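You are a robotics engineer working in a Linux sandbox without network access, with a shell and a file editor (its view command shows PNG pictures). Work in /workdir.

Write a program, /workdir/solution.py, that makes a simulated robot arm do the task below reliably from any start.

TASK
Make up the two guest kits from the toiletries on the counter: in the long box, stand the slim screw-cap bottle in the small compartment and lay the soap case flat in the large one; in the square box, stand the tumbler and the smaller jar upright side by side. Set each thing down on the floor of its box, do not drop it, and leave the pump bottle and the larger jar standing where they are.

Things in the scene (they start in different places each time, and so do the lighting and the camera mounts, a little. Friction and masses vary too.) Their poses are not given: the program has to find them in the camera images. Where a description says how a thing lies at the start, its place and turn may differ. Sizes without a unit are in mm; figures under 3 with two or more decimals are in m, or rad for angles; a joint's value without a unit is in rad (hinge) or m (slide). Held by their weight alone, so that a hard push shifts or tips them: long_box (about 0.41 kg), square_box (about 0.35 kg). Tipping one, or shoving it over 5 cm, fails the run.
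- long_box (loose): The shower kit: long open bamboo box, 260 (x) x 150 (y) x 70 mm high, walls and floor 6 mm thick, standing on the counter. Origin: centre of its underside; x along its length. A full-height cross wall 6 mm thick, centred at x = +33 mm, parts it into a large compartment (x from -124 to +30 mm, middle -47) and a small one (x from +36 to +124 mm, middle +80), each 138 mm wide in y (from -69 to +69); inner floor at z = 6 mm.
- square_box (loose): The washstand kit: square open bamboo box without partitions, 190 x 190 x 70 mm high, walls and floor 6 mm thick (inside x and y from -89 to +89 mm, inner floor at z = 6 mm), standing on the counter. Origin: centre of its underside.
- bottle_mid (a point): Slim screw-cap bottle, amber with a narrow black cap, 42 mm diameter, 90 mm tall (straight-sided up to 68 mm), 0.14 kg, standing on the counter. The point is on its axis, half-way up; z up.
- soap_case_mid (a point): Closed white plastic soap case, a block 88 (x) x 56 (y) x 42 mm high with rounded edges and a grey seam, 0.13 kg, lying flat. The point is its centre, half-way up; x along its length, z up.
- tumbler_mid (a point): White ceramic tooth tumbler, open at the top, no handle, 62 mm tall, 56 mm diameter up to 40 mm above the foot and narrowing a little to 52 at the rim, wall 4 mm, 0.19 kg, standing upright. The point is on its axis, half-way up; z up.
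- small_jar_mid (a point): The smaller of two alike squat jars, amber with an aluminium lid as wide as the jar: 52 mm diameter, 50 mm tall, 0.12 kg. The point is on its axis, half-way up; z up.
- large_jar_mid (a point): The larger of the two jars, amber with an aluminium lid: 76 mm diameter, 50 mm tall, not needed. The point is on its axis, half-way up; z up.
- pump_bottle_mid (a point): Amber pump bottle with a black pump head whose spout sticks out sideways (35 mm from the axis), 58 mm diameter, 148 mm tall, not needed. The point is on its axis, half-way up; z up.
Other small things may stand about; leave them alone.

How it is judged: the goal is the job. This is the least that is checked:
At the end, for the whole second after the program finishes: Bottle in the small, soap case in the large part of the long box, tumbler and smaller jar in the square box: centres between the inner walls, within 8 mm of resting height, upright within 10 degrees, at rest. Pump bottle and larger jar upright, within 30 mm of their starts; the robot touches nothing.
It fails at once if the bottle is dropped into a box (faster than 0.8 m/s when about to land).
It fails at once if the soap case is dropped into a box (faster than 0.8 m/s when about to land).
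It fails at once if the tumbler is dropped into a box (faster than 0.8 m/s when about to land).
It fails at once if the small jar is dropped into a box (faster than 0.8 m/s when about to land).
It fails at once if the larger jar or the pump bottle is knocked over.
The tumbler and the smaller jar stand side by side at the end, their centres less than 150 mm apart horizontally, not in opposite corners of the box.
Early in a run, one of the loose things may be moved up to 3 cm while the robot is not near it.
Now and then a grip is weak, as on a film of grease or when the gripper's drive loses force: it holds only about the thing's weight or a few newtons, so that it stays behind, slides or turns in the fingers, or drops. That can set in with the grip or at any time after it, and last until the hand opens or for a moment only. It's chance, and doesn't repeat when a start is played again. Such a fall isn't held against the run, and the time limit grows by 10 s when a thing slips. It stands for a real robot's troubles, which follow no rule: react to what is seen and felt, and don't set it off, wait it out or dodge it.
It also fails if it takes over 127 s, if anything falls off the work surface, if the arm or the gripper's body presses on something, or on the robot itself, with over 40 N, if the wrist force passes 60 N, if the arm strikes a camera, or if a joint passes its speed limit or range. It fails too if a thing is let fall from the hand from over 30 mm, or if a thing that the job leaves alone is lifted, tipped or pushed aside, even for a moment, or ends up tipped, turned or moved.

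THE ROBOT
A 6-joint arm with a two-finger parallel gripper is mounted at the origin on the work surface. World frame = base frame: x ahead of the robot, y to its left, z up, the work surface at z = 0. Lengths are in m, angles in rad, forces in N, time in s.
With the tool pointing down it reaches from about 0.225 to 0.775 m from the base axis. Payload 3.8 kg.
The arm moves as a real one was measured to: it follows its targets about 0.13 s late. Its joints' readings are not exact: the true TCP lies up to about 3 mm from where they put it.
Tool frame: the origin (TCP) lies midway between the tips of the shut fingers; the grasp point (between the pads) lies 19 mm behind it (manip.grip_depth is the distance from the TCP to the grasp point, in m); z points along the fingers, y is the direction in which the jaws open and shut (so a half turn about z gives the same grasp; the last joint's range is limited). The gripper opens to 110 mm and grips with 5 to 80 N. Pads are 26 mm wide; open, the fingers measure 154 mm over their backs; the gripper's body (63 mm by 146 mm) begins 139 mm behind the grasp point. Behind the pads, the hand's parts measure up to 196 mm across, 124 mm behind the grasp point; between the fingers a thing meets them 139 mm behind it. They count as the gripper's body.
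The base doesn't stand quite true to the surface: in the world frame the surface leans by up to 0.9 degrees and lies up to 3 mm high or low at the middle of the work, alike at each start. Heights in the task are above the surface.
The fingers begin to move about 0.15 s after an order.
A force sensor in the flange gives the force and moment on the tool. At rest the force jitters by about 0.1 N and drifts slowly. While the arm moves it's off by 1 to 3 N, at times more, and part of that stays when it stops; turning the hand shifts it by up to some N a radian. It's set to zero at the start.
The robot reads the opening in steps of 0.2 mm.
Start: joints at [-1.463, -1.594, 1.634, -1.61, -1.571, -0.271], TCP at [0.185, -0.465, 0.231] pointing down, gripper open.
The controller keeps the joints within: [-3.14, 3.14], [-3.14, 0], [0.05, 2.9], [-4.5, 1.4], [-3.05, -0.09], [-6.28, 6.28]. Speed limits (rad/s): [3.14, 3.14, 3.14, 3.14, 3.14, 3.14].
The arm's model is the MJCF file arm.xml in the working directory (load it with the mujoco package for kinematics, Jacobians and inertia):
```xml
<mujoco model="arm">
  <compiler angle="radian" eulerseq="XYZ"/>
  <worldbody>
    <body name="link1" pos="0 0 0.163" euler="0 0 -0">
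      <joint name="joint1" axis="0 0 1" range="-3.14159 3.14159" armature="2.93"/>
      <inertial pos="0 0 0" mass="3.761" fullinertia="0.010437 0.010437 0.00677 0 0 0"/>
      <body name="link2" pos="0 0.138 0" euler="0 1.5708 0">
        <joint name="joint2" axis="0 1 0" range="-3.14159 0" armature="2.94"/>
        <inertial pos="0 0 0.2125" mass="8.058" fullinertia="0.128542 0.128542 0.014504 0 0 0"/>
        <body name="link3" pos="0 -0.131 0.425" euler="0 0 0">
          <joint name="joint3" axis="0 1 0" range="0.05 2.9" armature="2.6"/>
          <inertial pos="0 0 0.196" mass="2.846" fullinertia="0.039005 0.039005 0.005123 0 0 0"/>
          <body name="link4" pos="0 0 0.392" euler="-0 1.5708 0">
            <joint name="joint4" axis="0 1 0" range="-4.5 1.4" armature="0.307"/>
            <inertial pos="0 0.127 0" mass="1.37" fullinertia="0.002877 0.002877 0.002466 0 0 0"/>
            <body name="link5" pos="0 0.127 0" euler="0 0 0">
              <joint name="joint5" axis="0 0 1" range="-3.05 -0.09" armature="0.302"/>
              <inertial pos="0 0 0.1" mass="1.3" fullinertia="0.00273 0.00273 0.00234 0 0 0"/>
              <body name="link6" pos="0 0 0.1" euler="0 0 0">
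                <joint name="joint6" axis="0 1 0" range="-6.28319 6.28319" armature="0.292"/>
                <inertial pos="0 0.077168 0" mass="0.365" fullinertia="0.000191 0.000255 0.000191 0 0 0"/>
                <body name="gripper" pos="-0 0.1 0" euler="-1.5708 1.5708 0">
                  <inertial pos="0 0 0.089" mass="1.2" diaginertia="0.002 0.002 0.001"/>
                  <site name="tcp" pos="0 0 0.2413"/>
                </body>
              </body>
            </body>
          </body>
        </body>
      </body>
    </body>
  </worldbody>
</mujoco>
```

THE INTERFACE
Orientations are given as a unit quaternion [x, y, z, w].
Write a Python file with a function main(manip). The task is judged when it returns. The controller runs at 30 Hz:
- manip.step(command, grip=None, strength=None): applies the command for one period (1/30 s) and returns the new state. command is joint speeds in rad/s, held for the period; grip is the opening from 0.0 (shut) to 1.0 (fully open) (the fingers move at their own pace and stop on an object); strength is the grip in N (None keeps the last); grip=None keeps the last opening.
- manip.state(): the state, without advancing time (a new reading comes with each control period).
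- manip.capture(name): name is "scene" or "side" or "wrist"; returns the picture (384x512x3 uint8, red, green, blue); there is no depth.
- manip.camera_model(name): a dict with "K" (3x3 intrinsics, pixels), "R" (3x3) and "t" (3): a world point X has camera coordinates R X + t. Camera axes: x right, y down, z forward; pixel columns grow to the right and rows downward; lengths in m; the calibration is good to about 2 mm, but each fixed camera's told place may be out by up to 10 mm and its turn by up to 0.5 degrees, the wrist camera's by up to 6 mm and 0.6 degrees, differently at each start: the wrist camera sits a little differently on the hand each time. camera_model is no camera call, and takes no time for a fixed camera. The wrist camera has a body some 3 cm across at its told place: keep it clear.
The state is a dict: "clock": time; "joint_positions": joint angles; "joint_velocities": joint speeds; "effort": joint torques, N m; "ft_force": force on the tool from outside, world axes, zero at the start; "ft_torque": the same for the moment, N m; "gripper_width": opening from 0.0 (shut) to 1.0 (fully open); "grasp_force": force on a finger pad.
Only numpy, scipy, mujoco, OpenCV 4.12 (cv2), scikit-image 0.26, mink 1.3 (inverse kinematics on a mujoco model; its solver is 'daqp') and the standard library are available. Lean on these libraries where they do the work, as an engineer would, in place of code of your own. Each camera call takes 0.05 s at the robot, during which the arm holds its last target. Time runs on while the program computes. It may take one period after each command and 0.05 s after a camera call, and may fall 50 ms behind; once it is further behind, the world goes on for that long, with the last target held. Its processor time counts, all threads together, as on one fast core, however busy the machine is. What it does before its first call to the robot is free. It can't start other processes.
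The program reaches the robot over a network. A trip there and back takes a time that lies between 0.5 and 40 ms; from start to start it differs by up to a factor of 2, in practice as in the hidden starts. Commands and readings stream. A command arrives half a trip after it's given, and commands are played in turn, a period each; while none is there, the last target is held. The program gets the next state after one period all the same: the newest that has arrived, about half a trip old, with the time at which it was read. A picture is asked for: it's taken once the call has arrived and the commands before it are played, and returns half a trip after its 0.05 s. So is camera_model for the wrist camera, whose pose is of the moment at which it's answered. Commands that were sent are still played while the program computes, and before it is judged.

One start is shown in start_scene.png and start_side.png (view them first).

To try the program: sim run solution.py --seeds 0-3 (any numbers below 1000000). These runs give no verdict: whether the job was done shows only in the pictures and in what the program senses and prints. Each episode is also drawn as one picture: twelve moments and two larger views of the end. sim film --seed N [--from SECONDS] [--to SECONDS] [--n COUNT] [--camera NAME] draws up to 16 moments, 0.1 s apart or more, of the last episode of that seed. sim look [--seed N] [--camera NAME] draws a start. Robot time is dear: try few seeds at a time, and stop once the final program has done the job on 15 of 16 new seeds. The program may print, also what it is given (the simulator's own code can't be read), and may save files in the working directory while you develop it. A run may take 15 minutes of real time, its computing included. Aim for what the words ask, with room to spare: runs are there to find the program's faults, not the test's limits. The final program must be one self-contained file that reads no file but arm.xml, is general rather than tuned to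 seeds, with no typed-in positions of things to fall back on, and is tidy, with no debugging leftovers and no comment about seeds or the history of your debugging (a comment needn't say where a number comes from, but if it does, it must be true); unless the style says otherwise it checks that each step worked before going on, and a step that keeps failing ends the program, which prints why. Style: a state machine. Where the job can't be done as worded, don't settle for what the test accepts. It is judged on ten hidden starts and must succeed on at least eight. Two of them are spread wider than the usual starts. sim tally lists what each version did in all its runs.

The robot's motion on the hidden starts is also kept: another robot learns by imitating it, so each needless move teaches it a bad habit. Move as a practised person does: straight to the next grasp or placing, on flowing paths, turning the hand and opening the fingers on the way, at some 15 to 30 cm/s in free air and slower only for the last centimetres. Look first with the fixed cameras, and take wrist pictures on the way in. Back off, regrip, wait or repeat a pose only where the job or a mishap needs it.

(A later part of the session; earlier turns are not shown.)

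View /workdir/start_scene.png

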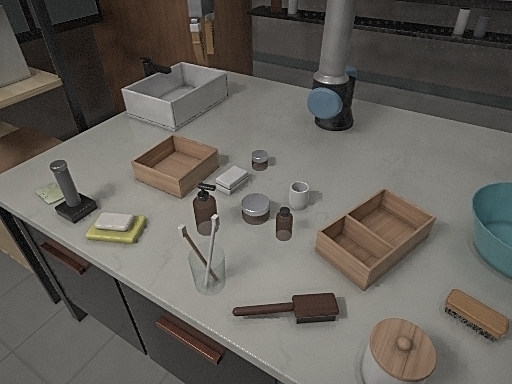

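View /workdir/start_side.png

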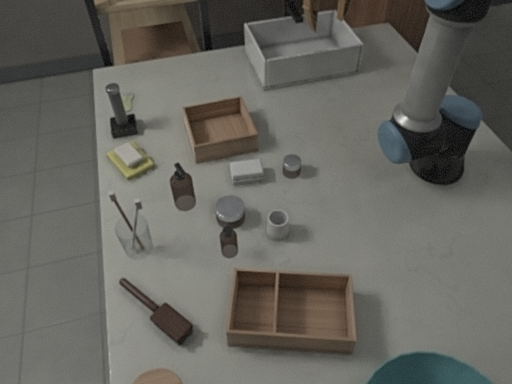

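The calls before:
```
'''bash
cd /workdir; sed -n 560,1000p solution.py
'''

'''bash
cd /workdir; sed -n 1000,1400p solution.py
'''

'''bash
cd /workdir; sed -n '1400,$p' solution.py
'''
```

```text
    # Matching shapes

    def in_sight(self, picture, eye, points):
        pixels = eye.project(points)
        framed = ((pixels > 4) & (pixels < np.array(picture.image.shape[1::-1]) - 5)).all(1)
        return framed & self.geometry.visible(eye.position, points, picture.camera == "wrist")

    def outline(self, thing, eye, centre, rotation):
        """The thing's edges that face the eye: rows, points, normals."""
        rows = thing.shape.edges((eye.position - centre) @ rotation, thing.tilt[2])
        points, tangents, outward = (rows[:, k:k + 3] @ rotation.T for k in (0, 3, 6))
        points = points + centre
        return rows, points, eye.normals(points, tangents, outward), points + 0.0015 * outward

    def mask_hand(self, picture):
        """Make the picture's maps say nothing where the hand is."""
        eye, mask = self.eye(picture), np.zeros(picture.maps.shape[1:], np.uint8)
        for corners in self.geometry.hand_corners(picture.hand):
            pixels = np.clip(eye.project(corners) / picture.shrink, -2e4, 2e4)
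            cv2.fillConvexPoly(mask, cv2.convexHull(np.int32(np.rint(pixels))), 1)
        picture.maps *= 1 - cv2.dilate(mask, None)

    def hiders(self, picture, name):
        """Arrange the scene with all that may hide the named thing."""
        others = {**self.poses(), **picture.load}
        others.pop(name, None)
        self.geometry.arrange(others, picture.hand)

    def template(self, picture, thing, pose, hide=True, thin=1):
        """Points of the thing, the maps in which each should score, their weights, the share in sight."""
        eye, (centre, rotation) = self.eye(picture), pose
        rows, points, normals, probes = self.outline(thing, eye, centre, rotation)
        patches = thing.shape.patches((eye.position - centre) @ rotation, thing.tilt[2])
        cues, colours = rows[:, 9], patches[:, 3].astype(int)
        signed = np.isin(cues, (DARKER, LIGHTER, SOFT))
        if picture.camera == "wrist":       # from above, a white top may differ from the counter in tint only
            signed[::2] &= cues[::2] != LIGHTER
        if thing.name in picture.load:      # anything may lie behind a thing in the hand
            signed[:], colours = False, colours[:0]
        elif thing.floor:                   # in a box, pale things stand out from the wood
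            colours[np.isin(colours, (PALE, WHITE, SHADED))] = IN_WOOD
        bins = np.rint(np.arctan2(normals[:, 1], normals[:, 0]) * BINS / (2 * np.pi)).astype(int)
        bins = (bins + (cues == LIGHTER) * BINS // 2) % BINS
        maps = np.r_[np.where(signed, DARKER_MAP + bins, bins % DARKER_MAP), COLOUR_MAP + colours]
        spots = patches[:len(colours), :3] @ rotation.T + centre
        points, probes = np.vstack([points, spots]), np.vstack([probes, spots])
        edge = np.arange(len(points)) < len(rows)
        self.geometry.arrange({thing.name: pose})
        facing = self.geometry.visible(eye.position, probes, picture.camera == "wrist")
        if thing.name in BOXES:
            facing |= ~edge
        if thing.floor or thing.name in picture.load:
            facing[edge] &= cues != SOFT
        facing &= ~edge | (np.cumsum(facing) % thin == 0)
        weights = np.where(edge, 1 / max(1, (facing & edge).sum()), 1 / max(12, (facing & ~edge).sum()))
        if hide:
            self.hiders(picture, thing.name)
            facing &= self.in_sight(picture, eye, probes)
        return points[facing], maps[facing], weights[facing], weights[facing & edge].sum()

    def score(self, picture, template, moves):
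        """How well the picture shows the template after each of the moves."""
        points, maps, weights, _ = template
        eye, s = self.eye(picture), 1 / picture.shrink
        K = np.array([[s, 0, s / 2], [0, s, s / 2], [0, 0, 1]]) @ eye.K
        fixed = (K @ (points @ eye.R.T + eye.t).T).astype(np.float32)
        moving = (K @ eye.R @ moves.T).astype(np.float32)
        _, height, width = picture.maps.shape
        depth = 1 / np.maximum(moving[2, :, None] + fixed[2], 0.01)
        u, v = (np.clip((moving[k, :, None] + fixed[k]) * depth, 0, size - 1).astype(np.int32)
                for k, size in ((0, width), (1, height)))
        values = picture.maps.take(v * width + u + (maps * height * width).astype(np.int32))
        return np.einsum("ij,j", values, weights.astype(np.float32))

    def match(self, picture, thing, places, hide=True, thin=1):
        """How well the picture shows the thing at each of the places, and the share of it in sight."""
        template = self.template(picture, thing, self.pose(thing), hide, thin)
        moves = np.c_[places - thing.xy, self.counter(places) - self.counter(thing.xy)]
        return self.score(picture, template, moves), template[3]

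    def best_near(self, pictures, thing, radius, step, turns=(0.0,)):
        """The best pose near the given one, its score per picture's worth of sight, and that sight."""
        places, best = disc(thing.xy, radius, step), (thing, -np.inf, 0.0)
        for turn in turns if thing.period else (0.0,):
            turned = replace(thing, yaw=thing.yaw + turn)
            scores, shares = zip(*(self.match(picture, turned, places) for picture in pictures))
            score = sum(scores) / (sum(shares) + 0.15 * len(pictures))
            i = np.argmax(score)
            if score[i] > best[1]:
                best = replace(turned, x=places[i, 0], y=places[i, 1]), score[i], sum(shares)
            yield
        return best

    def candidates(self, pictures, thing, places, count, yaws=None, apart=0.025):
        """The best few poses among all the places and yaws; by default all yaws that look different."""
        if yaws is None:
            turn = np.radians(10 if thing.name in BOXES else 15)
            yaws = np.linspace(0, thing.period, max(1, round(thing.period / turn)), endpoint=False)
        scores = np.zeros((len(yaws), len(places)))
        tiles = np.floor((places - places.min(0)) / (np.ptp(places, axis=0) + 1e-6)
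                         * np.ceil(np.ptp(places, axis=0) / 0.3 + 1e-6)) @ (1, 100)
        for tile in np.unique(tiles):
            inside = tiles == tile
            x, y = places[inside].mean(0)
            for k, yaw in enumerate(yaws):
                for picture in pictures:
                    scores[k, inside] += self.match(picture, replace(thing, x=x, y=y, yaw=yaw), places[inside],
                                                    hide=False, thin=2)[0]
        best, found = scores.max(0), []
        for _ in range(count):
            i = np.argmax(best)
            found.append(replace(thing, x=places[i, 0], y=places[i, 1], yaw=yaws[np.argmax(scores[:, i])]))
            best[np.hypot(*(places - places[i]).T) < apart] = -np.inf
        return found

    def overlaps(self, thing):
        others = self.poses(without=[thing.name])
        self.geometry.arrange({**others, thing.name: self.pose(thing)})
        return self.geometry.gap([thing.name], list(others), 0.001) < -0.005

    def choose(self, pictures, candidates):
        """The candidate that, finely placed and with the other things about, matches best."""
        best, turns = (None, -np.inf), np.radians([-7, 0, 7])
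        for candidate in candidates:
            thing, score, _ = finish(self.best_near(pictures, candidate, 0.007, 0.002, turns))
            if score > best[1] and not self.overlaps(thing):
                best = thing, score
        return best

    def silhouettes(self, picture):
        """A mask of the pixels that the known things cover."""
        eye, mask = self.eye(picture), np.zeros(picture.image.shape[:2], np.uint8)
        for thing in self.things.values():
            points = self.outline(thing, eye, *self.pose(thing))[1]
            if thing.name == "pump bottle":
                spout = disc(thing.xy, 0.04, 0.01)
                points = np.vstack([points, np.c_[spout, np.full(len(spout), 2 * thing.rise)]])
            cv2.fillConvexPoly(mask, cv2.convexHull(np.int32(np.rint(eye.project(points)))), 1)
        return mask

    def blank(self, picture):
        """A copy of a fixed camera's picture whose maps say nothing where the known things are."""
        blanked = copy(picture)
        blanked.maps = picture.maps * (1 - cv2.dilate(self.silhouettes(picture), None))
        return blanked

    def find_clutter(self, pictures):
        """The points over the counter that both fixed cameras see as neither counter nor a known thing."""
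        places = disc(np.mean([thing.xy for thing in self.things.values()], axis=0), 0.45, 0.007)
        points = np.vstack([np.c_[places, np.full(len(places), z)] for z in np.arange(0.03, 0.22, 0.015)])
        for picture in pictures:
            grey, warmth, _ = cv2.split(picture.planes)
            plain = cv2.medianBlur(cv2.convertScaleAbs(grey, alpha=128), 15) / 128
            odd = (np.abs(grey - plain) > 0.1) | (np.abs(warmth) > 0.1) | (grey < 0.45)
            odd &= cv2.dilate(self.silhouettes(picture), np.ones((7, 7), np.uint8)) == 0
            u, v = (np.rint(self.eye(picture).project(points)).astype(int) + 1).T
            points = points[np.pad(odd, 1)[v.clip(0, odd.shape[0] + 1), u.clip(0, odd.shape[1] + 1)]]
        for name in BOXES:      # what seems to hang over a box is where the lines of sight of two far things cross
            points = points[~self.things[name].covers(points[:, :2], 0.02)]
        self.clutter = points

    def avoid(self, point):
        """Remember that the hand met something here."""
        self.clutter = np.vstack([self.clutter, point + np.outer(np.linspace(0, 0.01, 5), UP)])

    def work_area(self, pictures, step):
        """The places within reach, ahead of the robot, that the pictures show."""
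        places = disc(np.zeros(2), 0.8, step)
        places = places[(np.hypot(*places.T) > 0.22) & (places[:, 0] > 0.2)]
        for picture in pictures:
            pixels = self.eye(picture).project(np.c_[places, np.zeros(len(places))])
            places = places[((pixels > 0) & (pixels < np.array(picture.image.shape[1::-1]) + 90)).all(1)]
        return places

    def face_long_box(self, pictures):
        """Turn the long box's estimate so that the cross wall is where its top shows as a light line."""
        box = self.things["long box"]
        (_, y, z), x = box.shape.half, box.shape.cross_wall
        centre, rotation = self.pose(box)
        ridge = {1: 0.0, -1: 0.0}
        for picture in pictures:
            for side in ridge:
                grid = np.stack(np.meshgrid(side * x + np.linspace(-0.009, 0.009, 13),
                                            np.linspace(-0.75 * y, 0.75 * y, 12), [z]), -1)
                pixels = self.eye(picture).project(grid.reshape(-1, 3) @ rotation.T + centre).reshape(12, 13, 2)
                light = np.log(cv2.remap(picture.planes[..., 0], np.float32(pixels), None, cv2.INTER_LINEAR) + 0.1)
                ridge[side] += np.median(light[:, 4:-4] - (light[:, :-8] + light[:, 8:]) / 2, axis=0).max()
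        if ridge[-1] > ridge[1]:
            box.yaw += np.pi
            self.mean[self.POSE[box.name]][2] = box.yaw

    def survey(self, pictures):
        """Find everything in the fixed cameras' pictures. Returns each thing's score."""
        scores = {}
        places = self.work_area(pictures, 0.014)
        for name in BOXES:
            thing, scores[name] = self.choose(pictures, self.candidates(pictures, Thing(name, 0, 0), places, 3, apart=0.1))
            if thing:
                self.put(thing)
        for picture in pictures:        # the boxes bring the two cameras into agreement
            finish(self.observe(picture, list(self.things), 0.025, may_move=False))
        places = self.work_area(pictures, 0.006)
        for names in (AMBER_THINGS, WHITE_THINGS):
            for thing in self.things.values():
                places = places[~thing.covers(places, 0.01)]
            if self.things:
                middle = np.mean([thing.xy for thing in self.things.values()], axis=0)
                places = places[np.hypot(*(places - middle).T) < 0.38]
            unexplained = [self.blank(picture) for picture in pictures] if names is WHITE_THINGS else pictures
            candidates = {name: self.candidates(unexplained, Thing(name, 0, 0), places, 4) for name in names}
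            for _ in range(2):          # the second round knows what hides what
                for name in names:
                    thing, scores[name] = self.choose(pictures, candidates[name])
                    if thing:
                        self.put(thing)
            for picture in pictures:
                finish(self.observe(picture, [name for name in names if name in self.things], 0.004, may_move=False))
        if "long box" in self.things:
            self.face_long_box(pictures)
            self.find_clutter(pictures)
        return scores

    def search(self, pictures, last, centre, radius):
        """Find a thing that was lost near centre, however it lies. last is its last known pose.
        The first picture is the wrist's."""
        self.things.pop(last.name, None)
        for picture in pictures:
            self.mask_hand(picture)
        places = disc(centre, radius, 0.005)
        boxed = np.any([self.things[name].covers(places, 0) for name in BOXES], axis=0)
        tilts = [np.eye(3), rot_y(np.pi / 2)]
        tilts.append(rot_y(np.pi / 2) @ rot_z(np.pi / 2) if last.name == "soap case" else rot_y(np.pi))
        candidates = [last]
        for tilt in tilts:
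            for floor, area in ((0.0, places[~boxed]), (Box.WALL, places[boxed])):
                for views in (pictures, pictures[:1]) if len(area) else ():
                    candidates += self.candidates(views, Thing(last.name, 0, 0, tilt=tilt, floor=floor), area, 3)
        best = None, -np.inf
        for candidate in candidates:
            thing, score = self.choose(pictures, [candidate])
            if not thing or thing.covers(self.clutter[self.clutter[:, 2] < 0.04, :2], 0).sum() > 15 and not thing.floor:
                continue
            fits = [seen.fit for seen in (self.sight(picture, thing) for picture in pictures) if seen]
            score += sum(fits) / (len(fits) + 0.5) - 0.6 * np.linalg.norm(thing.xy - centre) + 0.05 * thing.upright
            if score > best[1]:
                best = thing, score
        return best

    def slide_in_hand(self, picture, thing):
        """How far the held thing has clearly slid down the fingers."""
        slides = np.arange(-0.006, 0.04, 0.001)
        template = self.template(picture, thing, picture.load[thing.name])
        scores = self.score(picture, template, np.outer(slides, picture.hand[1][:, 2])) / (template[3] + 0.15)
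        return slides[np.argmax(scores)] if scores.max() > scores[slides < 0.007].max() + 0.05 else 0.0

    # Refining poses

    def sight(self, picture, thing):
        """Fit the thing's edges to the picture, starting from its pose."""
        eye, (centre, rotation) = self.eye(picture), self.pose(thing)
        rows, points, normals, probes = self.outline(thing, eye, centre, rotation)
        self.geometry.arrange({**self.poses(), **picture.load, thing.name: (centre, rotation)}, picture.hand)
        keep = self.in_sight(picture, eye, probes + 0.002 * rows[:, 6:9] @ rotation.T) & (rows[:, 9] != SOFT)
        if keep.sum() < 10:
            return None
        rows, normals, thing = rows[keep], normals[keep], replace(thing)
        reaches = (2 + picture.shrink, 1 + picture.shrink, 2)
        for reach in (5 * picture.shrink, 3 * picture.shrink) * (thing.name in BOXES) + reaches:
            centre, rotation = self.pose(thing)
            points = rows[:, :3] @ rotation.T + centre
            pixels = eye.project(points)
            offset, trust = picture.find_edges(pixels, normals, rows[:, 9], reach)
            slopes = self.pose_slopes(eye.slopes(points, normals)[1], points - centre, thing)
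            step = np.zeros(3)
            for _ in range(3):
                weights = trust / (1 + ((offset - slopes @ step) / max(1, reach / 3)) ** 2)
                step = np.linalg.solve(slopes.T * weights @ slopes + np.diag([2e4, 2e4, 50]), slopes.T @ (weights * offset))
            thing.x, thing.y, thing.yaw = np.add((thing.x, thing.y, thing.yaw), step)
        fit = weights.sum() / (len(weights) + 5)
        # Neighbouring points err alike, so many of them count for less than their number.
        weights *= min(0.4, (30 if thing.name in BOXES else 10) / (weights.sum() + 1e-6))
        return Sighting(thing.name, rows[:, :3], pixels + offset[:, None] * normals, normals, weights, fit, thing)

    @staticmethod
    def pose_slopes(per_move, arms, thing):
        turning = per_move[:, 1] * arms[:, 0] - per_move[:, 0] * arms[:, 1]
        return np.c_[per_move[:, :2], turning * bool(thing.period)]

    def calibrate_wrist(self, picture):
        """The fingers are known in the tool frame, so their outline tells how the camera sits."""
        p, rotation, opening = picture.hand
        rows = finger_edges(opening)
        points, tangents, outward = (rows[:, k:k + 3] @ rotation.T for k in (0, 3, 6))
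        points, part = points + p, self.CAMERA["wrist"]
        prior = np.linalg.inv(self.cov[part, part])
        for reach in (16, 10, 5, 3, 2):
            eye = self.eye(picture)
            normals = eye.normals(points, tangents, outward)
            offset, trust = picture.find_edges(eye.project(points), normals, rows[:, 9], reach)
            slopes, step = eye.slopes(points, normals)[0], np.zeros(6)
            for _ in range(4):
                weights = 0.3 * trust / (1 + ((offset - slopes @ step) * 2 / reach) ** 2)
                information = prior + slopes.T * weights @ slopes
                step = np.linalg.solve(information, slopes.T @ (weights * offset) - prior @ self.mean[part])
            self.mean[part] += step
        self.cov[part, part] = np.linalg.inv(information)

    def observe(self, picture, names, radius, may_move=True):
        """Look for the named things within radius of their estimates and update the filter.
        Returns the scores of those that should be in sight."""
        scores, sightings = {}, []
        if picture.hand:
            self.mask_hand(picture)
        for name in names:
            thing = self.things[name]
            if self.template(picture, thing, self.pose(thing))[3] < 0.25:
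                continue
            # Where it is expected comes first; elsewhere only if the picture fits that clearly better.
            near = min(radius, 0.004 + 2 * self.doubt(name))
            guesses = [(thing, near, 0.0)]
            if radius > near:
                yaws = thing.yaw + np.radians([0, -6, 6, -12, 12] if thing.period else [0])
                peaks = self.candidates([picture], thing, disc(thing.xy, radius, 0.0025), 1 if name in BOXES else 3,
                                        yaws, apart=0.008)
                guesses += [(peak, 0.003, 0.15) for peak in peaks if np.hypot(*(peak.xy - thing.xy)) > near - 0.002
                            or abs(peak.yaw - thing.yaw) > 0.15]
                yield
            best, merit, scores[name] = None, 0.0, 0.0
            for guess, reach, handicap in guesses:
                found, score, share = yield from self.best_near([picture], guess, reach, 0.0015, np.radians([0, -3, 3]))
                seen = self.sight(picture, found) if share > 0.25 and score > merit + handicap - 0.9 else None
                if seen and score + seen.fit - handicap > merit:
                    best, merit, scores[name] = seen, score + seen.fit - handicap, score + seen.fit
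                yield
            if scores[name] > SEEN and best.fit > 0.35:
                sightings.append(best)
        yield from self.update(picture, [s for s in sightings if s], may_move)
        return scores

    def linearise(self, picture, sightings):
        eye = self.eye(picture, self.mean[self.SHOT])
        information, pull = np.zeros_like(self.cov), np.zeros_like(self.mean)
        for seen in sightings:
            thing = self.things[seen.name]
            centre, rotation = self.pose(thing)
            points = seen.points @ rotation.T + centre
            per_camera, per_move = eye.slopes(points, seen.normals)
            slopes = np.zeros((len(points), len(self.mean)))
            slopes[:, self.CAMERA[picture.camera]] = slopes[:, self.SHOT] = per_camera
            slopes[:, self.PLANE] = per_move[:, 2:] * np.c_[np.ones(len(points)), points[:, :2] - self.MIDDLE]
            slopes[:, self.POSE[seen.name]] = self.pose_slopes(per_move, points - centre, thing)
            information += slopes.T * seen.weights @ slopes
            pull += slopes.T @ (seen.weights * ((seen.pixels - eye.project(points)) * seen.normals).sum(1))
        return information, pull

    def update(self, picture, sightings, may_move):
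        """An iterated Kalman update. A thing that fits far better if set free has been moved."""
        self.restart(self.SHOT, 0.0, np.diag([0.002] * 3 + [0.0007] * 3) ** 2 + np.outer(picture.twist, picture.twist) * 0.008 ** 2)
        if may_move:
            # The joints' errors differ from place to place, and it is those of the here and now that count.
            for axis in (0, 1):
                index = [part.start + axis for part in self.POSE.values()]
                self.cov[np.ix_(index, index)] += 0.0012 ** 2 + np.eye(len(index)) * 0.0005 ** 2
        information, pull = self.linearise(picture, sightings)

        def evidence(cov):
            system = np.eye(len(cov)) + cov @ information
            step = np.linalg.solve(system, cov @ pull)
            return pull @ step - np.linalg.slogdet(system)[1], step

        for _ in range(3 if may_move else 0):
            best = evidence(self.cov)[0] + 8, self.cov
            for seen in sightings:
                part, freedom = self.POSE[seen.name], np.array([0.02, 0.02, 0.1]) ** 2
                cov = self.cov.copy()
                cov[part, part] += np.diag(freedom)
                value, step = evidence(cov)
                jump = freedom * (pull - information @ step)[part] * (1, 1, seen.thing.shape.half[0])
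                if value > best[0] and np.linalg.norm(jump) > (0.007 if seen.name in WHITE_THINGS else 0.003):
                    best = value, cov
            if best[1] is self.cov:
                break
            self.cov = best[1]
            yield
        prior, start = np.linalg.inv(self.cov), self.mean.copy()
        for _ in range(3):
            self.mean += np.linalg.solve(prior + information, pull - prior @ (self.mean - start))
            for name, thing in self.things.items():
                thing.x, thing.y, thing.yaw = self.mean[self.POSE[name]]
            information, pull = self.linearise(picture, sightings)
            yield
        self.cov = np.linalg.inv(prior + information)


# ---------------------------------------------------------------------------------------- motion
# A hand pose is (x, y, z, yaw, pitch) of the TCP; pitch 0 points down and turns about the jaws' axis.

SPEED, RISE_SPEED = 0.26, 0.21      # in free air
TURN_SPEED = 1.3
LAG = 0.13                          # of the arm behind its targets
GRIP_FORCE, WEAK_FORCE = 22.0, 20.5   # the pads' force falls off as soon as a thing slides
FORCE_LIMIT = 12.0                  # a push that wasn't expected
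LOW_THINGS = 0.095                  # a height over all but the pump bottle
ARCH = 0.025                        # how far a traverse stays over the least safe height


def orientation(pose):
    return rot_z(pose[3]) @ rot_y(pose[4]) * (1, -1, -1)


def upward(distance):
    return np.array([0, 0, distance, 0, 0])


@dataclass
class Stroke:
    """A smooth move by delta. The hand's path is the sum of overlapping strokes."""
    delta: np.ndarray
    start: float
    ease: float         # the time to gather speed, and to lose it
    duration: float

    @classmethod
    def timed(cls, delta, start, speed=SPEED, ease=0.5):
        cruise = max(np.linalg.norm(delta[:3]) / speed, np.hypot(delta[3], 1.7 * delta[4]) / TURN_SPEED, 1e-4)
        ease = min(ease, max(0.12, np.sqrt(cruise * ease * 0.7)))
        return cls(delta, start, ease, max(cruise, ease) + ease)

    @property
    def end(self):
        return self.start + self.duration

    def at(self, t):
        def travelled(s):       # at a unit speed that sets in as half a cosine wave
            u = min(max(s, 0.0), self.ease)
            return u / 2 - np.sin(np.pi * u / self.ease) * self.ease / (2 * np.pi) + max(s - self.ease, 0.0)
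        cruise = self.duration - self.ease
        return self.delta * (travelled(t - self.start) - travelled(t - self.start - cruise)) / cruise


class Mishap(Exception):
```

```text
class Mishap(Exception):
    """Something felt that ends the step under way."""


class Blocked(Mishap):
    """The hand met something."""


class Weakened(Mishap):
    """The pads press less than they were told to."""


class Slipped(Mishap):
    """The fingers have closed further on what they held."""


class Arm:
    """Plays the strokes, works the fingers, takes the pictures and watches the force and the grip."""

    def __init__(self, manip):
        self.manip = manip
        self.model = mujoco.MjModel.from_xml_path("arm.xml")
        self.data = mujoco.MjData(self.model)
        self.state = manip.state()
        self.joints = np.array(self.state["joint_positions"])
        p, rotation = self.forward(self.joints)
        self.base = np.r_[p, np.arctan2(rotation[1, 0], rotation[0, 0]), 0.0]
        self.strokes, self.time = [], 0.0
        self.trail = deque([self.base], maxlen=9)       # the latest targets
        self.opening = self.wanted_opening = self.width
        self.held_width = None          # set while a thing is carried
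        self.firm = False               # whether the grip on it has been firm so far
        self.usual_force, self.force_limit = np.zeros(3), FORCE_LIMIT
        self.forces = deque([np.zeros(3)] * 12, maxlen=12)
        wrist = manip.camera_model("wrist")
        self.wrist_K = wrist["K"]
        self.mount = wrist["R"] @ rotation, wrist["R"] @ p + wrist["t"]     # tool frame to camera
        self.camera_place = -self.mount[0].T @ self.mount[1]
        self.busy_since = time.process_time()

    def forward(self, joints):
        self.data.qpos[:] = joints
        mujoco.mj_kinematics(self.model, self.data)
        return self.data.site_xpos[0].copy(), self.data.site_xmat[0].reshape(3, 3).copy()

    def inverse(self, pose, joints):
        jacobian, wanted = np.empty((6, 6)), orientation(pose)
        for _ in range(3):
            p, rotation = self.forward(joints)
            mujoco.mj_comPos(self.model, self.data)
            mujoco.mj_jacSite(self.model, self.data, jacobian[:3], jacobian[3:], 0)
            error = np.r_[pose[:3] - p, rotation_vector(wanted @ rotation.T)]
            joints = joints + np.linalg.solve(jacobian.T @ jacobian + 1e-5 * np.eye(6), jacobian.T @ error)
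        return np.clip(joints, self.model.jnt_range[:, 0] + 0.03, self.model.jnt_range[:, 1] - 0.03)

    @property
    def width(self):
        return self.state["gripper_width"] * MAX_OPENING

    @property
    def tcp(self):
        return self.forward(self.state["joint_positions"])[0]

    def pose_at(self, t):
        return self.base + sum(stroke.at(t) for stroke in self.strokes)

    @property
    def goal(self):
        """Where the strokes given so far end."""
        return self.base + sum(stroke.delta for stroke in self.strokes)

    @property
    def end(self):
        return max([self.time] + [stroke.end for stroke in self.strokes])

    def add(self, delta, start=0.0, **pace):
        self.strokes.append(Stroke.timed(delta, max(start, self.time), **pace))
        return self.strokes[-1]

    def brake(self, duration=0.25):
        """Drop all strokes and come smoothly to rest."""
        now = self.pose_at(self.time)
        delta = (now - self.pose_at(self.time - DT)) / DT * duration
        self.base, self.strokes = now - delta / 2, [Stroke(delta, self.time - duration, duration, 2 * duration)]

    def back_off(self):
        """Drop all strokes and go back to where the arm was just before it met something."""
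        self.base, self.strokes = self.pose_at(self.time), []
        self.add(self.trail[0] - self.base, ease=2 * DT)

    def hold_height(self, z):
        """Drop all strokes and bring the target to this height at once."""
        self.base, self.strokes = self.pose_at(self.time), []
        self.base[2] = z

    def tick(self):
        """One control period."""
        self.time += DT
        self.base = self.base + sum(stroke.delta for stroke in self.strokes if stroke.end < self.time - 2 * DT)
        self.strokes = [stroke for stroke in self.strokes if stroke.end >= self.time - 2 * DT]
        self.trail.append(self.pose_at(self.time))
        speeds = (self.inverse(self.trail[-1], self.joints) - self.joints) / DT
        speeds /= max(1.0, np.abs(speeds).max() / 2.2)
        self.joints = self.joints + speeds * DT
        self.opening += np.clip(self.wanted_opening - self.opening, -0.16 * DT, 0.16 * DT)
        self.state = self.manip.step(speeds, grip=self.opening / MAX_OPENING, strength=GRIP_FORCE)
        self.busy_since = time.process_time()
        self.forces.append(np.array(self.state["ft_force"]))
        push = self.forces[-1] - self.usual_force
        self.usual_force = self.usual_force + 0.12 * np.clip(push, -4, 4)     # the reading drifts as the hand turns
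        if self.held_width is not None and self.width < self.held_width - 0.006:
            raise Slipped("slipped in the fingers")
        if self.firm and self.state["grasp_force"] < WEAK_FORCE:
            raise Weakened("the grip went weak")
        if self.force_limit and np.linalg.norm(push) > self.force_limit:
            raise Blocked("the hand met something")

    def watch_grip(self, on):
        self.held_width, self.firm = self.width if on else None, on

    def play(self, until):
        while self.time < until - 1e-6:
            self.tick()

    def meanwhile(self, task):
        """Run a generator without letting the arm wait for it."""
        while True:
            try:
                next(task)
            except StopIteration as end:
                return end.value
            if time.process_time() - self.busy_since > 0.6 * DT:
                self.tick()

    def picture(self, camera, load=None):
        """Take a picture. load gives the held thing's pose from the hand's."""
        before = self.state
        image = self.manip.capture(camera)
        self.state = after = self.manip.state()
        self.busy_since = time.process_time()
        # The picture is of the start of the camera call, which lies between the two readings.
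        speeds = np.subtract(after["joint_positions"], before["joint_positions"])
        speeds /= max(after["clock"] - before["clock"], 0.05)
        joints = after["joint_positions"] - 0.05 * speeds
        p, rotation = self.forward(joints)
        hand, load = (p, rotation, self.width), load(p, rotation) if load else {}
        if camera != "wrist":
            return Picture(camera, image, self.manip.camera_model(camera), hand, load)
        (R, t), (R_next, t_next) = (self.wrist_pose(joints + step * speeds) for step in (0, 1e-3))
        turn = R_next @ R.T
        twist = np.r_[rotation_vector(turn), t_next - turn @ t] / 1e-3
        return Picture(camera, image, {"K": self.wrist_K, "R": R, "t": t}, hand, load, twist)

    def wrist_pose(self, joints):
        p, rotation = self.forward(joints)
        R = self.mount[0] @ rotation.T
        return R, self.mount[1] - R @ p


# -------------------------------------------------------------------------------------- planning

RELEASE_SLACK = 0.004       # how far each finger backs off a thing set down
HOME_BOX = {"bottle": "long box", "soap case": "long box", "tumbler": "square box", "small jar": "square box"}
COMPARTMENT = {"bottle": (0.036, 0.124, 0.069), "soap case": (-0.124, 0.030, 0.069),    # x from, x to, half of y
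               "tumbler": (-0.089, 0.089, 0.089), "small jar": (-0.089, 0.089, 0.089)}
TIP_HEIGHT = {"bottle": 0.028, "soap case": 0.011, "tumbler": 0.011, "small jar": 0.012}    # of the TCP over its foot
SIDE_BY_SIDE = 0.040        # from the middle of the square box to each of its two places


@dataclass
class Grasp:
    thing: Thing
    pose: np.ndarray
    width: float
    slack: float            # between each finger and the thing on the way in
    offset: np.ndarray      # the thing's centre and rotation in the tool frame
    rotation: np.ndarray
    put_pitch: float        # the hand's pitch when the thing is set down
    gap: float = 0.0
    cost: float = 0.0

    @property
    def opening(self):
        return self.width + 2 * self.slack

    def load(self, p, rotation):
        """The held thing's pose for this pose of the hand."""
        return {self.thing.name: (p + rotation @ self.offset, rotation @ self.rotation)}


@dataclass
class Placing:
    thing: Thing
    pose: np.ndarray
    gap: float = 0.0
    cost: float = 0.0


class Planner:
    """Chooses grasps, placings and paths by the room they leave and the motion they take."""

    ROOMY = 0.016           # a gap at which nothing more is gained
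    TIGHT = 0.002           # a gap that is refused

    def __init__(self, world):
        self.world = world

    def gap(self, pose, opening, without, load=None, enough=ROOMY):
        """The least distance from the hand, and what it holds, to the things that stand about."""
        others, geometry = self.world.poses(without), self.world.geometry
        for nudge in (0.0, 0.002, -0.003):      # between parallel faces MuJoCo's distance can come out as a false 0
            rotation = orientation(pose) @ rot([nudge] * 3)
            held = load(pose[:3], rotation) if load else {}
            geometry.arrange({**others, **held}, (pose[:3], rotation, opening))
            gap = geometry.gap(geometry.HAND + list(held), list(others), enough)
            if abs(gap) > 1e-6:
                break
        return gap

    def tightness(self, gap):
        return 6 * (1 - gap / self.ROOMY) ** 2 + 100 * (gap < self.TIGHT)

    def risk(self, pose, opening):
        """A cost for bringing the hand near unknown things or to the end of the arm's reach."""
        rotation = orientation(pose)
        x, y, z = ((self.world.clutter - pose[:3]) @ rotation).T
        across = opening / 2 + np.interp(-z, (0, 0.08, 0.3), (0, 0.043, 0.043))
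        near = (z < 0.01) & (np.abs(x) < np.where(z < -0.14, 0.05, 0.028)) & (np.abs(y) < across + 0.015)
        flange = np.hypot(*(pose[:3] - 0.24 * rotation[:, 2])[:2])
        return min(near.sum() * 0.3, 1.5) + 100 * max(0.0, flange - 0.76, 0.26 - flange)

    @staticmethod
    def effort(a, b):
        return 2 * np.linalg.norm(b[:2] - a[:2]) + 0.5 * abs(b[3] - a[3])

    @staticmethod
    def nearest_yaw(yaw, pose, period):
        """The equivalent yaw nearest to the pose's that leaves the last joint room in its range."""
        yaw, middle = pose[3] + wrap(yaw - pose[3], period), np.arctan2(pose[1], pose[0]) + np.pi
        return yaw - np.sign(yaw - middle) * period * (abs(yaw - middle) > 1.7 * np.pi)

    def make_grasp(self, thing, yaw, pitch, put_pitch, higher, slack):
        if not thing.period:
            thing = replace(thing, yaw=yaw)
        centre, rotation = self.world.pose(thing)[0], thing.rotation
        foot = centre[2] - thing.rise
        pose = np.r_[centre, yaw, pitch]
        axes = orientation(pose)
        width = 2 * thing.shape.extent(axes[:, 1] @ rotation)
        if width > 0.07:        # so wide a grasp fits into the box only with the thin ends of the fingers
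            higher = 0.012
        if pitch:               # as deep as keeps the fingers' corners off the counter
            pose[:3] += axes[:, 2] * (thing.shape.half.min() - 0.007 - PAD * abs(np.sin(pitch))) / np.cos(pitch)
        else:
            pose[2] = foot + higher + (TIP_HEIGHT[thing.name] if thing.upright else max(0.008, thing.rise - 0.016))
        return Grasp(thing, pose, width, min(slack, (MAX_OPENING - width) / 2), (centre - pose[:3]) @ axes,
                     axes.T @ rotation, put_pitch)

    def ways_to_grasp(self, thing, start):
        """Rows of (yaw, pitch, pitch when set down, extra cost)."""
        if thing.period == 0:
            yaws = start[3] + np.radians(np.arange(-90, 90, 10))
        else:
            yaws = thing.yaw + np.array([0, np.pi / 2] if isinstance(thing.shape, Block) else [0])
        yaws = [self.nearest_yaw(yaw, start, np.pi) for yaw in yaws]
        if thing.upright:
            return [(yaw, 0.0, 0.0, 0.0) for yaw in yaws]
        # A thing that isn't upright is taken with the hand leaning one way and set down with it leaning
        # the other way. Where there is no room for that, it is first moved to where there is.
        ways = [(yaw, 0.0, 0.0, 8.0) for yaw in yaws]
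        for yaw in yaws:
            top = (rot_z(-yaw) @ thing.rotation)[:, 2]
            for side in (-1, 1):
                if side * top[0] > 0.9 or top[2] < -0.9:
                    ways += [(yaw, side * lean, side * (lean - np.pi / 2), 3 * abs(lean - np.pi / 4))
                             for lean in np.radians([45, 35, 55])]
        return ways

    def grasp(self, thing, start):
        """The best grasp of the thing, coming from the start pose."""
        best = None
        for yaw, pitch, put_pitch, extra in self.ways_to_grasp(thing, start):
            for higher, slack, price in ((0, 0.012, 0), (0, 0.007, 0.8), (0.008, 0.007, 1.4), (0.012, 0.004, 3.5)):
                grasp = self.make_grasp(thing, yaw, pitch, put_pitch, higher, slack)
                grasp.cost = extra + price + self.effort(start, grasp.pose) + 2.5 * (grasp.width > 0.07)
                if best and grasp.cost >= best.cost:
                    break
                grasp.gap = self.gap(grasp.pose, grasp.opening, [thing.name])
                grasp.cost += self.tightness(grasp.gap) + self.risk(grasp.pose, grasp.opening)
                if thing.upright and not thing.period:      # spare the hand a turn on the way to the box
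                    period = np.pi if thing.name == "bottle" else np.pi / 2
                    grasp.cost += 0.4 * abs(wrap(yaw - self.world.things[HOME_BOX[thing.name]].yaw, period))
                if not best or grasp.cost < best.cost:
                    best = grasp
            yield
        return best

    def make_placing(self, grasp, xy, yaw, floor):
        pose = np.r_[xy, 0.0, yaw, grasp.put_pitch]
        axes = orientation(pose)
        thing = Thing(grasp.thing.name, *xy, yaw, np.rint(rot_z(-yaw) @ axes @ grasp.rotation), floor)
        centre = self.world.pose(thing)[0]
        centre[2] += thing.shape.extent(UP @ axes @ grasp.rotation) - thing.rise
        pose[:3] = centre - axes @ grasp.offset
        return Placing(thing, pose)

    def places_in_box(self, grasp, start):
        """Rows of (place, yaw, extra cost), the nicest first."""
        name = grasp.thing.name
        box = self.world.things[HOME_BOX[name]]
        low, high, _ = COMPARTMENT[name]
        if name == "bottle":
            seats = [((low + high) / 2, 0.0, 0.0)]
        elif name == "soap case":
            seats = [((low + high) / 2, 0.0, turn) for turn in (0, np.pi / 2)]
        else:
            seats = [(SIDE_BY_SIDE * np.cos(turn), SIDE_BY_SIDE * np.sin(turn), turn) for turn in np.arange(4) * np.pi / 2]
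        shifts = [(0, 0)] + [(a * d, b * d) for d in (0.008, 0.016) for a in (-1, 0, 1) for b in (-1, 0, 1) if a or b]
        twists = np.radians([0, -10, 10] if name == "soap case" else [0, -15, 15, -30, 30])
        rows = []
        for x, y, turn in seats:
            yaw = self.nearest_yaw(box.yaw + turn, start, np.pi)
            price = self.partner_cost(grasp, box.xy - box.rotation[:2, :2] @ (x, y), yaw)
            rows += [(box.xy + box.rotation[:2, :2] @ (x + dx, y + dy), yaw + twist,
                      price + 70 * np.hypot(dx, dy) + 1.5 * abs(twist)) for dx, dy in shifts for twist in twists]
        return rows

    def partner_cost(self, grasp, xy, yaw):
        """How tight the place is that would be left for the second thing in the square box."""
        name = grasp.thing.name
        partner = {"tumbler": "small jar", "small jar": "tumbler"}.get(name)
        if not partner or self.is_home(partner):
            return 0.0
        pose = np.r_[xy, self.world.counter(xy) + Box.WALL + TIP_HEIGHT[partner], yaw, 0.0]
        return self.tightness(self.gap(pose, 0.056 + 2 * RELEASE_SLACK, [name, partner]))

    def places_on_counter(self, grasp, start):
        """Rows of (place, yaw, extra cost) on the counter between the boxes."""
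        places = disc(self.world.between_boxes, 0.2, 0.03)
        room = np.zeros(len(places))
        for margin in (0.05, 0.07, 0.09, 0.12):
            room += ~np.any([thing.covers(places, margin) for name, thing in self.world.things.items()
                             if name != grasp.thing.name], axis=0)
        return [(xy, start[3] + turn, 0.7 * (4 - free)) for xy, free in zip(places, room) if free
                for turn in np.radians([0, -45, 45, -90, 90, 135, -135, 180])]

    def placing(self, grasp, start):
        """The best place to set the grasped thing down, coming from the start pose: in its box if it
        was grasped upright, else on the counter."""
        in_box = grasp.thing.upright
        rows = self.places_in_box(grasp, start) if in_box else self.places_on_counter(grasp, start)
        rows = [(extra + self.effort(start, np.r_[xy, 0, yaw]), xy, yaw) for xy, yaw, extra in rows]
        best, opening = None, min(MAX_OPENING, grasp.width + 2 * RELEASE_SLACK)
        for cost, xy, yaw in sorted(rows, key=lambda row: row[0]):
            if best and cost >= best.cost:
                break
            placing = self.make_placing(grasp, xy, yaw, Box.WALL * in_box)
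            placing.gap = self.gap(placing.pose, opening, [grasp.thing.name], grasp.load)
            placing.cost = cost + self.tightness(placing.gap) + self.risk(placing.pose, opening)
            if not best or placing.cost < best.cost:
                best = placing
            yield
        return best

    def nearest_rest(self, grasp, placing, pose):
        """Where a badly held thing can be put down soonest: where it was going if that is near, where it
        came from if that is just below, or else on free counter below the hand. None if nowhere."""
        if np.linalg.norm(placing.pose[:2] - pose[:2]) < 0.05 and abs(placing.pose[4] - pose[4]) < 0.2:
            return placing
        if np.all(np.abs(grasp.pose - pose)[[0, 1, 3, 4]] < (0.015, 0.015, 0.15, 0.15)):
            return Placing(grasp.thing, grasp.pose)
        if grasp.thing.upright:
            here = self.make_placing(grasp, pose[:2], pose[3], 0.0)
            free = not any(self.world.things[name].covers(pose[:2], 0.0) for name in BOXES)
            if free and self.gap(here.pose, grasp.width + 0.02, [], grasp.load) > 0.008 \
                    and self.risk(here.pose, grasp.width) < 0.5:
                return here
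        return None

    def is_home(self, name):
        """Whether the thing is known to stand upright in its compartment."""
        thing, box = self.world.things.get(name), self.world.things[HOME_BOX[name]]
        if not thing or not thing.upright:
            return False
        (x, y), (low, high, half) = (thing.xy - box.xy) @ box.rotation[:2, :2], COMPARTMENT[name]
        return low < x < high and abs(y) < half

    @staticmethod
    def level_path(start, goal):
        """Poses on the straight way from start to over goal."""
        across = (goal - start) * (1, 1, 0, 1, 1)
        count = 2 + int(np.linalg.norm(across[:2]) / 0.02 + np.linalg.norm(across[3:]) / 0.2)
        return start + np.outer(np.linspace(0, 1, count), across)

    def within_easy_reach(self, start, goal, opening, load=None):
        """Whether the hand can shift from start to over goal while it begins to descend."""
        if np.linalg.norm(goal[:2] - start[:2]) > 0.09 or abs(goal[4] - start[4]) > 0.2:
            return False
        path = self.level_path(start, goal)
        needed = min(0.006, self.gap(path[-1] - upward(0.01), opening, [], load) - 0.002)
        return all(self.gap(pose - upward(0.01), opening, [], load) >= needed for pose in path[1:])
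```

```text
        return all(self.gap(pose - upward(0.01), opening, [], load) >= needed for pose in path[1:])

    def route(self, start, goal, opening, later_opening, grasp=None):
        """Strokes, timed from 0, that rise from start, cross over and end at a safe height above goal,
        and the time of arrival. The fingers may change to the later opening once over the low things."""
        load, without = (grasp.load, [grasp.thing.name]) if grasp else (None, [])
        low = self.world.counter(start[:2]) + LOW_THINGS

        def gap(pose, enough=self.ROOMY):
            return self.gap(pose, opening if pose[2] < low else max(opening, later_opening), without, load, enough)

        safe = low + (grasp.offset[2] + grasp.thing.shape.half[2] if grasp else 0.01)
        path = self.level_path(start, goal)
        for pose in path.copy():
            pose[2] = safe
            while gap(pose, 0.02) < 0.02 and safe < 0.3:
                pose[2] = safe = safe + 0.01
            yield
        climb = safe + ARCH - start[2]
        traverse = Stroke.timed(path[-1] - start, 0.0)
        if climb < 0:       # already high: sink on the way
            rise = Stroke.timed(upward(climb), 0.0, speed=min(SPEED, -climb / (traverse.duration - traverse.ease)))
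        else:
            rise = Stroke.timed(upward(climb), 0.0, speed=RISE_SPEED, ease=0.4)
            needed = min(0.012, gap(start) - 0.002)
            for delay in np.arange(0.15, rise.duration, 0.08):      # set off as early as there is room for
                traverse.start = delay
                if all(gap(start + rise.at(t) + traverse.at(t + 0.06)) >= needed
                       for t in np.arange(delay, rise.duration, 0.06)):
                    break
                yield
        arrival = max(traverse.end, rise.end)
        return [rise, traverse, Stroke(upward(-ARCH), arrival - 0.45, 0.4, 0.8)], arrival


# --------------------------------------------------------------------------------- state machine

class State(Enum):
    SURVEY = auto()
    CHOOSE = auto()
    APPROACH = auto()
    GRASP = auto()
    CARRY = auto()
    SET_DOWN = auto()
    RELEASE = auto()
    RECOVER = auto()
    SEARCH = auto()
    VERIFY = auto()
    DONE = auto()


class GiveUp(Exception):
    pass


class Job:
    """Each state is a method that does its step, checks it and returns the next state."""

    TRIES = 5       # failures of one kind with one thing that end the program

    def __init__(self, manip):
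        self.arm = Arm(manip)
        self.world = self.planner = None
        self.failures = Counter()
        self.grasp = self.placing = self.route = self.mishap = None
        self.holding = False
        self.slide = 0.0            # how far the held thing may hang lower than it was grasped
        self.lost = None            # the thing to search for as last known, and where to look
        self.misses = 0             # how often it has been searched for in vain
        self.just_found = None      # the name of a thing that a search has only now seen

    def run(self):
        steps = {State.SURVEY: self.survey, State.CHOOSE: self.choose, State.APPROACH: self.approach,
                 State.GRASP: self.take, State.CARRY: self.carry, State.SET_DOWN: self.set_down,
                 State.RELEASE: self.release, State.RECOVER: self.recover, State.SEARCH: self.search,
                 State.VERIFY: self.verify}
        state = State.SURVEY
        try:
            while state is not State.DONE:
                try:
                    state = steps[state]()
                except Mishap as mishap:
                    self.mishap, state = mishap, State.RECOVER
            print("Both kits are made up.")
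        except GiveUp as reason:
            print(f"Giving up. {reason}.")

    # Helpers

    def failed(self, name, why):
        """Note a failure, and give up if it keeps happening."""
        message = f"{name}: {why}"
        print(f"{self.arm.state['clock']:.1f} s, {message}")
        self.failures[message] += 1
        if self.failures[message] >= self.TRIES:
            raise GiveUp(f"{message}, {self.TRIES} times")

    def lose(self, thing, why):
        self.failed(thing.name, why)
        self.lost = thing, thing.xy
        return State.SEARCH

    def set_off(self, route):
        """Start a route; returns the time at which to take the wrist picture."""
        strokes, arrival = route
        self.arm.strokes += [replace(stroke, start=stroke.start + self.arm.time) for stroke in strokes]
        return self.arm.time + arrival - 0.2

    def look(self):
        """Take a wrist picture and refine what it shows, while the arm goes on. Returns the scores."""
        arm = self.arm
        picture = arm.meanwhile(arm.picture("wrist", self.grasp.load if self.holding else None).prepare())
        if self.holding:
            self.slide = self.world.slide_in_hand(picture, self.grasp.thing)
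        return arm.meanwhile(self.world.observe(picture, list(self.world.things), 0.04))

    def look_all_round(self):
        pictures = [self.arm.picture(camera) for camera in ("wrist", "scene", "side")]
        return [finish(picture.prepare()) for picture in pictures]

    def come_down(self, pose, short=0.0):
        """Make up what is left of the way over pose, and descend to short of it."""
        arm, start = self.arm, 0.0
        shift = pose - arm.goal
        shift[2] = 0
        correction = arm.add(shift, speed=0.2, ease=0.35)
        if np.linalg.norm(shift[:2]) + 0.08 * np.linalg.norm(shift[3:]) > 0.008:
            start = correction.end - 0.3
        return arm.add(upward(pose[2] + short - arm.goal[2]), start, speed=0.2, ease=0.45)

    def let_go(self):
        arm = self.arm
        arm.watch_grip(False)
        self.holding = False
        arm.opening = arm.wanted_opening = min(MAX_OPENING, max(arm.width, self.grasp.width) + 2 * RELEASE_SLACK)
        deadline = arm.time + 0.8
        while arm.width < arm.opening - RELEASE_SLACK and arm.time < deadline:
            arm.tick()
        arm.force_limit = FORCE_LIMIT

    def open_if_clear(self, opening):
        """Set the fingers to this opening as soon as they are out from among the things."""
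        pose = self.arm.pose_at(self.arm.time)
        if self.arm.wanted_opening != opening and pose[2] > self.world.counter(pose[:2]) + LOW_THINGS \
                and self.planner.gap(pose, opening, []) > 0.012:
            self.arm.wanted_opening = opening

    def rise_to(self, height, opening=None):
        """Go straight up, and set the fingers on the way."""
        arm = self.arm
        climb = self.world.counter(arm.goal[:2]) + height - arm.goal[2]
        if climb > 0:
            arm.add(upward(climb), speed=RISE_SPEED, ease=0.4)
        end = arm.end + LAG
        while arm.time < end or abs(arm.opening - arm.wanted_opening) > 1e-6:
            arm.tick()
            if opening:
                self.open_if_clear(opening)

    # States

    def survey(self):
        wrist, *fixed = self.look_all_round()
        self.world = World(self.arm.camera_place)
        self.planner = Planner(self.world)
        self.world.calibrate_wrist(wrist)
        scores = self.world.survey(fixed)
        for name, score in scores.items():
            if score < (0.28 if name in WHITE_THINGS else 0.45):
                self.world.things.pop(name, None)
        if not all(name in self.world.things for name in BOXES):
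            self.failed("boxes", "not found")
            return State.SURVEY
        return State.CHOOSE

    def choose(self):
        """Take next whatever is easiest to get at."""
        arm = self.arm
        for name in SHAPES:
            if name not in self.world.things:
                return self.lose(Thing(name, *self.world.between_boxes), "hidden from the fixed cameras")
        names = [name for name in HOME_BOX if not self.planner.is_home(name)]
        if not names:
            return State.VERIFY
        grasps = [arm.meanwhile(self.planner.grasp(self.world.things[name], arm.goal)) for name in names]
        self.grasp = min(grasps, key=lambda grasp: grasp.cost)
        if np.all(np.abs(self.grasp.pose - arm.goal) < (0.005, 0.005, 0.04, 0.1, 0.01)):
            return State.GRASP      # the fingers are about it already
        return State.APPROACH

    def approach(self):
        """Cross over to the thing, and look at it on the way in."""
        arm, grasp = self.arm, self.grasp
        name = grasp.thing.name
        moment = self.set_off(arm.meanwhile(self.planner.route(arm.goal, grasp.pose, arm.opening, grasp.opening)))
        while arm.time < moment:
            self.open_if_clear(grasp.opening)
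            arm.tick()
        scores = self.look()
        trusted, self.just_found = self.just_found == name, None
        if scores.get(name, 0) < SEEN - 0.1 * (name in WHITE_THINGS) and not trusted:
            return self.lose(grasp.thing, "not seen where it was expected")
        self.grasp = grasp = arm.meanwhile(self.planner.grasp(self.world.things[name], arm.goal))
        if grasp.gap < Planner.TIGHT:
            self.failed(name, "no room for the fingers")
            return State.CHOOSE
        if not self.planner.within_easy_reach(arm.goal, grasp.pose, grasp.opening):
            self.failed(name, "needs another approach")
            return State.APPROACH
        return State.GRASP

    def take(self):
        """Descend and close the fingers; the way on is planned meanwhile."""
        arm, grasp = self.arm, self.grasp
        arm.wanted_opening = grasp.opening
        descent = self.come_down(grasp.pose)
        self.placing = arm.meanwhile(self.planner.placing(grasp, grasp.pose))
        if not self.placing or self.placing.gap < Planner.TIGHT:
            arm.brake()
            return self.lose(grasp.thing, "no room to set it down")
        self.route = arm.meanwhile(self.planner.route(grasp.pose, self.placing.pose, grasp.width, grasp.width, grasp))
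        arm.play(descent.end - 0.07)
        arm.wanted_opening, arm.force_limit = 0.0, 2.5 * FORCE_LIMIT
        widths, deadline = deque([np.inf], maxlen=3), arm.time + 1.0
        while arm.time < deadline and (max(widths) - min(widths) > 0.0005 or arm.state["grasp_force"] < 1):
            arm.tick()
            widths.append(arm.width)
        arm.force_limit = FORCE_LIMIT
        if abs(arm.width - grasp.width) > 0.007:
            self.let_go()
            return self.lose(grasp.thing, "the fingers didn't close on it")
        arm.watch_grip(True)
        self.holding = True
        del self.world.things[grasp.thing.name]
        return State.CARRY

    def carry(self):
        """Lift and cross over, and look at the box and at the thing in the hand on the way in."""
        arm, grasp = self.arm, self.grasp
        arm.play(self.set_off(self.route))
        scores = self.look()
        box = HOME_BOX[grasp.thing.name]
        if grasp.thing.upright and scores.get(box, SEEN) < SEEN:
            self.failed(box, "not seen where it was expected")
            self.arm.play(arm.end + LAG)
            for picture in self.look_all_round():
                finish(self.world.observe(picture, [box], 0.06))
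            return self.carry_on()
        self.placing = arm.meanwhile(self.planner.placing(grasp, arm.goal)) or self.placing
        if not self.planner.within_easy_reach(arm.goal, self.placing.pose, grasp.width, grasp.load):
            self.failed(grasp.thing.name, "needs another way into its place")
            return self.carry_on()
        return State.SET_DOWN

    def carry_on(self):
        """Plan the way anew from where the hand is."""
        arm, grasp = self.arm, self.grasp
        self.placing = arm.meanwhile(self.planner.placing(grasp, arm.goal)) or self.placing
        self.route = arm.meanwhile(self.planner.route(arm.goal, self.placing.pose, grasp.width, grasp.width, grasp))
        return State.CARRY

    def set_down(self):
        """Lower the thing until what it is to stand on is felt."""
        arm, pose = self.arm, self.placing.pose
        early = min(0.004 + self.slide, max(0.0, arm.goal[2] - pose[2]))
        beyond = 0.005 if arm.state["grasp_force"] > WEAK_FORCE else 0.001      # a weak grip can't feel the floor
        descent = self.come_down(pose, early)
        creep = arm.add(upward(-early - beyond), descent.end - 0.2, speed=0.04 if self.slide else 0.013, ease=0.15)
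        while arm.time < creep.end + LAG:
            if arm.tcp[2] < pose[2] + 0.04:     # from here on a push from below is the floor, and a slip is harmless
                arm.force_limit, arm.firm = None, False
            arm.tick()
            if not arm.force_limit and arm.forces[-1][2] - np.median([force[2] for force in arm.forces]) > 3.5:
                arm.hold_height(arm.tcp[2] + 0.0005)
                break
        return State.RELEASE

    def release(self):
        """Open the fingers and see that the thing stands where it was put."""
        arm, thing = self.arm, self.placing.thing
        self.let_go()
        self.world.put(replace(thing), 0.003)
        picture = arm.picture("wrist")
        if self.planner.is_home(thing.name):
            arm.add(upward(0.02), speed=0.1, ease=0.25)
        scores = arm.meanwhile(self.world.observe(arm.meanwhile(picture.prepare()), [thing.name], 0.012))
        if scores.get(thing.name, 0) < SEEN:
            return self.lose(thing, "not seen where it was set down")
        return State.CHOOSE

    def recover(self):
        """Answer a weak grip, a slip or an unexpected push."""
        arm, grasp, mishap = self.arm, self.grasp, self.mishap
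        self.failed(grasp.thing.name, str(mishap))
        arm.watch_grip(False)
        weak = isinstance(mishap, Weakened)
        arm.force_limit = None
        if isinstance(mishap, Blocked):
            self.world.avoid(arm.tcp)
            arm.back_off()
        else:
            arm.brake()
        self.lost = self.world.things.get(grasp.thing.name, grasp.thing), arm.tcp[:2]
        if not weak:
            arm.play(arm.end + LAG)
        arm.force_limit, arm.usual_force = FORCE_LIMIT, arm.forces[-1]
        if self.holding and arm.width < 0.012:
            self.holding = False
            arm.wanted_opening = 0.02
        if not self.holding:
            return State.SEARCH
        # The thing is still in the fingers and must not be let fall.
        arm.held_width, self.slide = arm.width, 0.02
        if grasp.thing.name == "bottle" and grasp.thing.upright and arm.width < 0.03 < grasp.width:
            lower = 0.074 - TIP_HEIGHT["bottle"]        # it hangs by its cap
            grasp.width, grasp.offset, grasp.pose = 0.029, grasp.offset + lower * UP, grasp.pose + upward(lower)
            self.placing.pose = self.placing.pose + upward(lower)
        placing = None if isinstance(mishap, Blocked) else self.planner.nearest_rest(grasp, self.placing, arm.goal)
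        if not placing:
            return self.carry_on()
        self.placing = placing
        return State.SET_DOWN

    def search(self):
        """Find a thing again, wherever and however it has ended up."""
        arm, (last, centre) = self.arm, self.lost
        self.rise_to(0.17, opening=0.085)
        misses = self.misses
        if misses or np.linalg.norm(centre - arm.goal[:2]) > 0.15:      # look from another side, and from higher
            self.rise_to(0.2 + 0.03 * misses)
            yaw = self.planner.nearest_yaw(arm.goal[3] + np.pi / 2 * bool(misses), arm.goal, 2 * np.pi)
            arm.add(np.r_[centre, arm.goal[2], yaw, 0.0] - arm.goal)
            arm.play(arm.end + LAG)
        pictures = self.look_all_round()
        self.world.things.pop(last.name, None)
        finish(self.world.observe(pictures[0], list(self.world.things), 0.04))
        thing, score = self.world.search(pictures, last, centre, 0.22 + 0.08 * misses)
        if score < (0.43 if last.name in WHITE_THINGS else 0.8 - 0.05 * misses):
            self.misses += 1
            self.failed(last.name, "not found again")
            return State.SEARCH
        self.world.put(thing, 0.003)
        self.just_found, self.misses = thing.name, 0
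        return State.CHOOSE

    def verify(self):
        """Draw back and see that all four things still stand in their places."""
        self.rise_to(0.15)
        pictures = self.look_all_round()
        for name in HOME_BOX:
            thing = self.world.things[name]
            _, score, sight = finish(self.world.best_near(pictures, thing, 0.012, 0.002, np.radians([0, -7, 7])))
            if sight > 0.5 and score < 0.15:
                return self.lose(thing, "not seen in its place at the end")
        return State.DONE


def main(manip):
    Job(manip).run()
```

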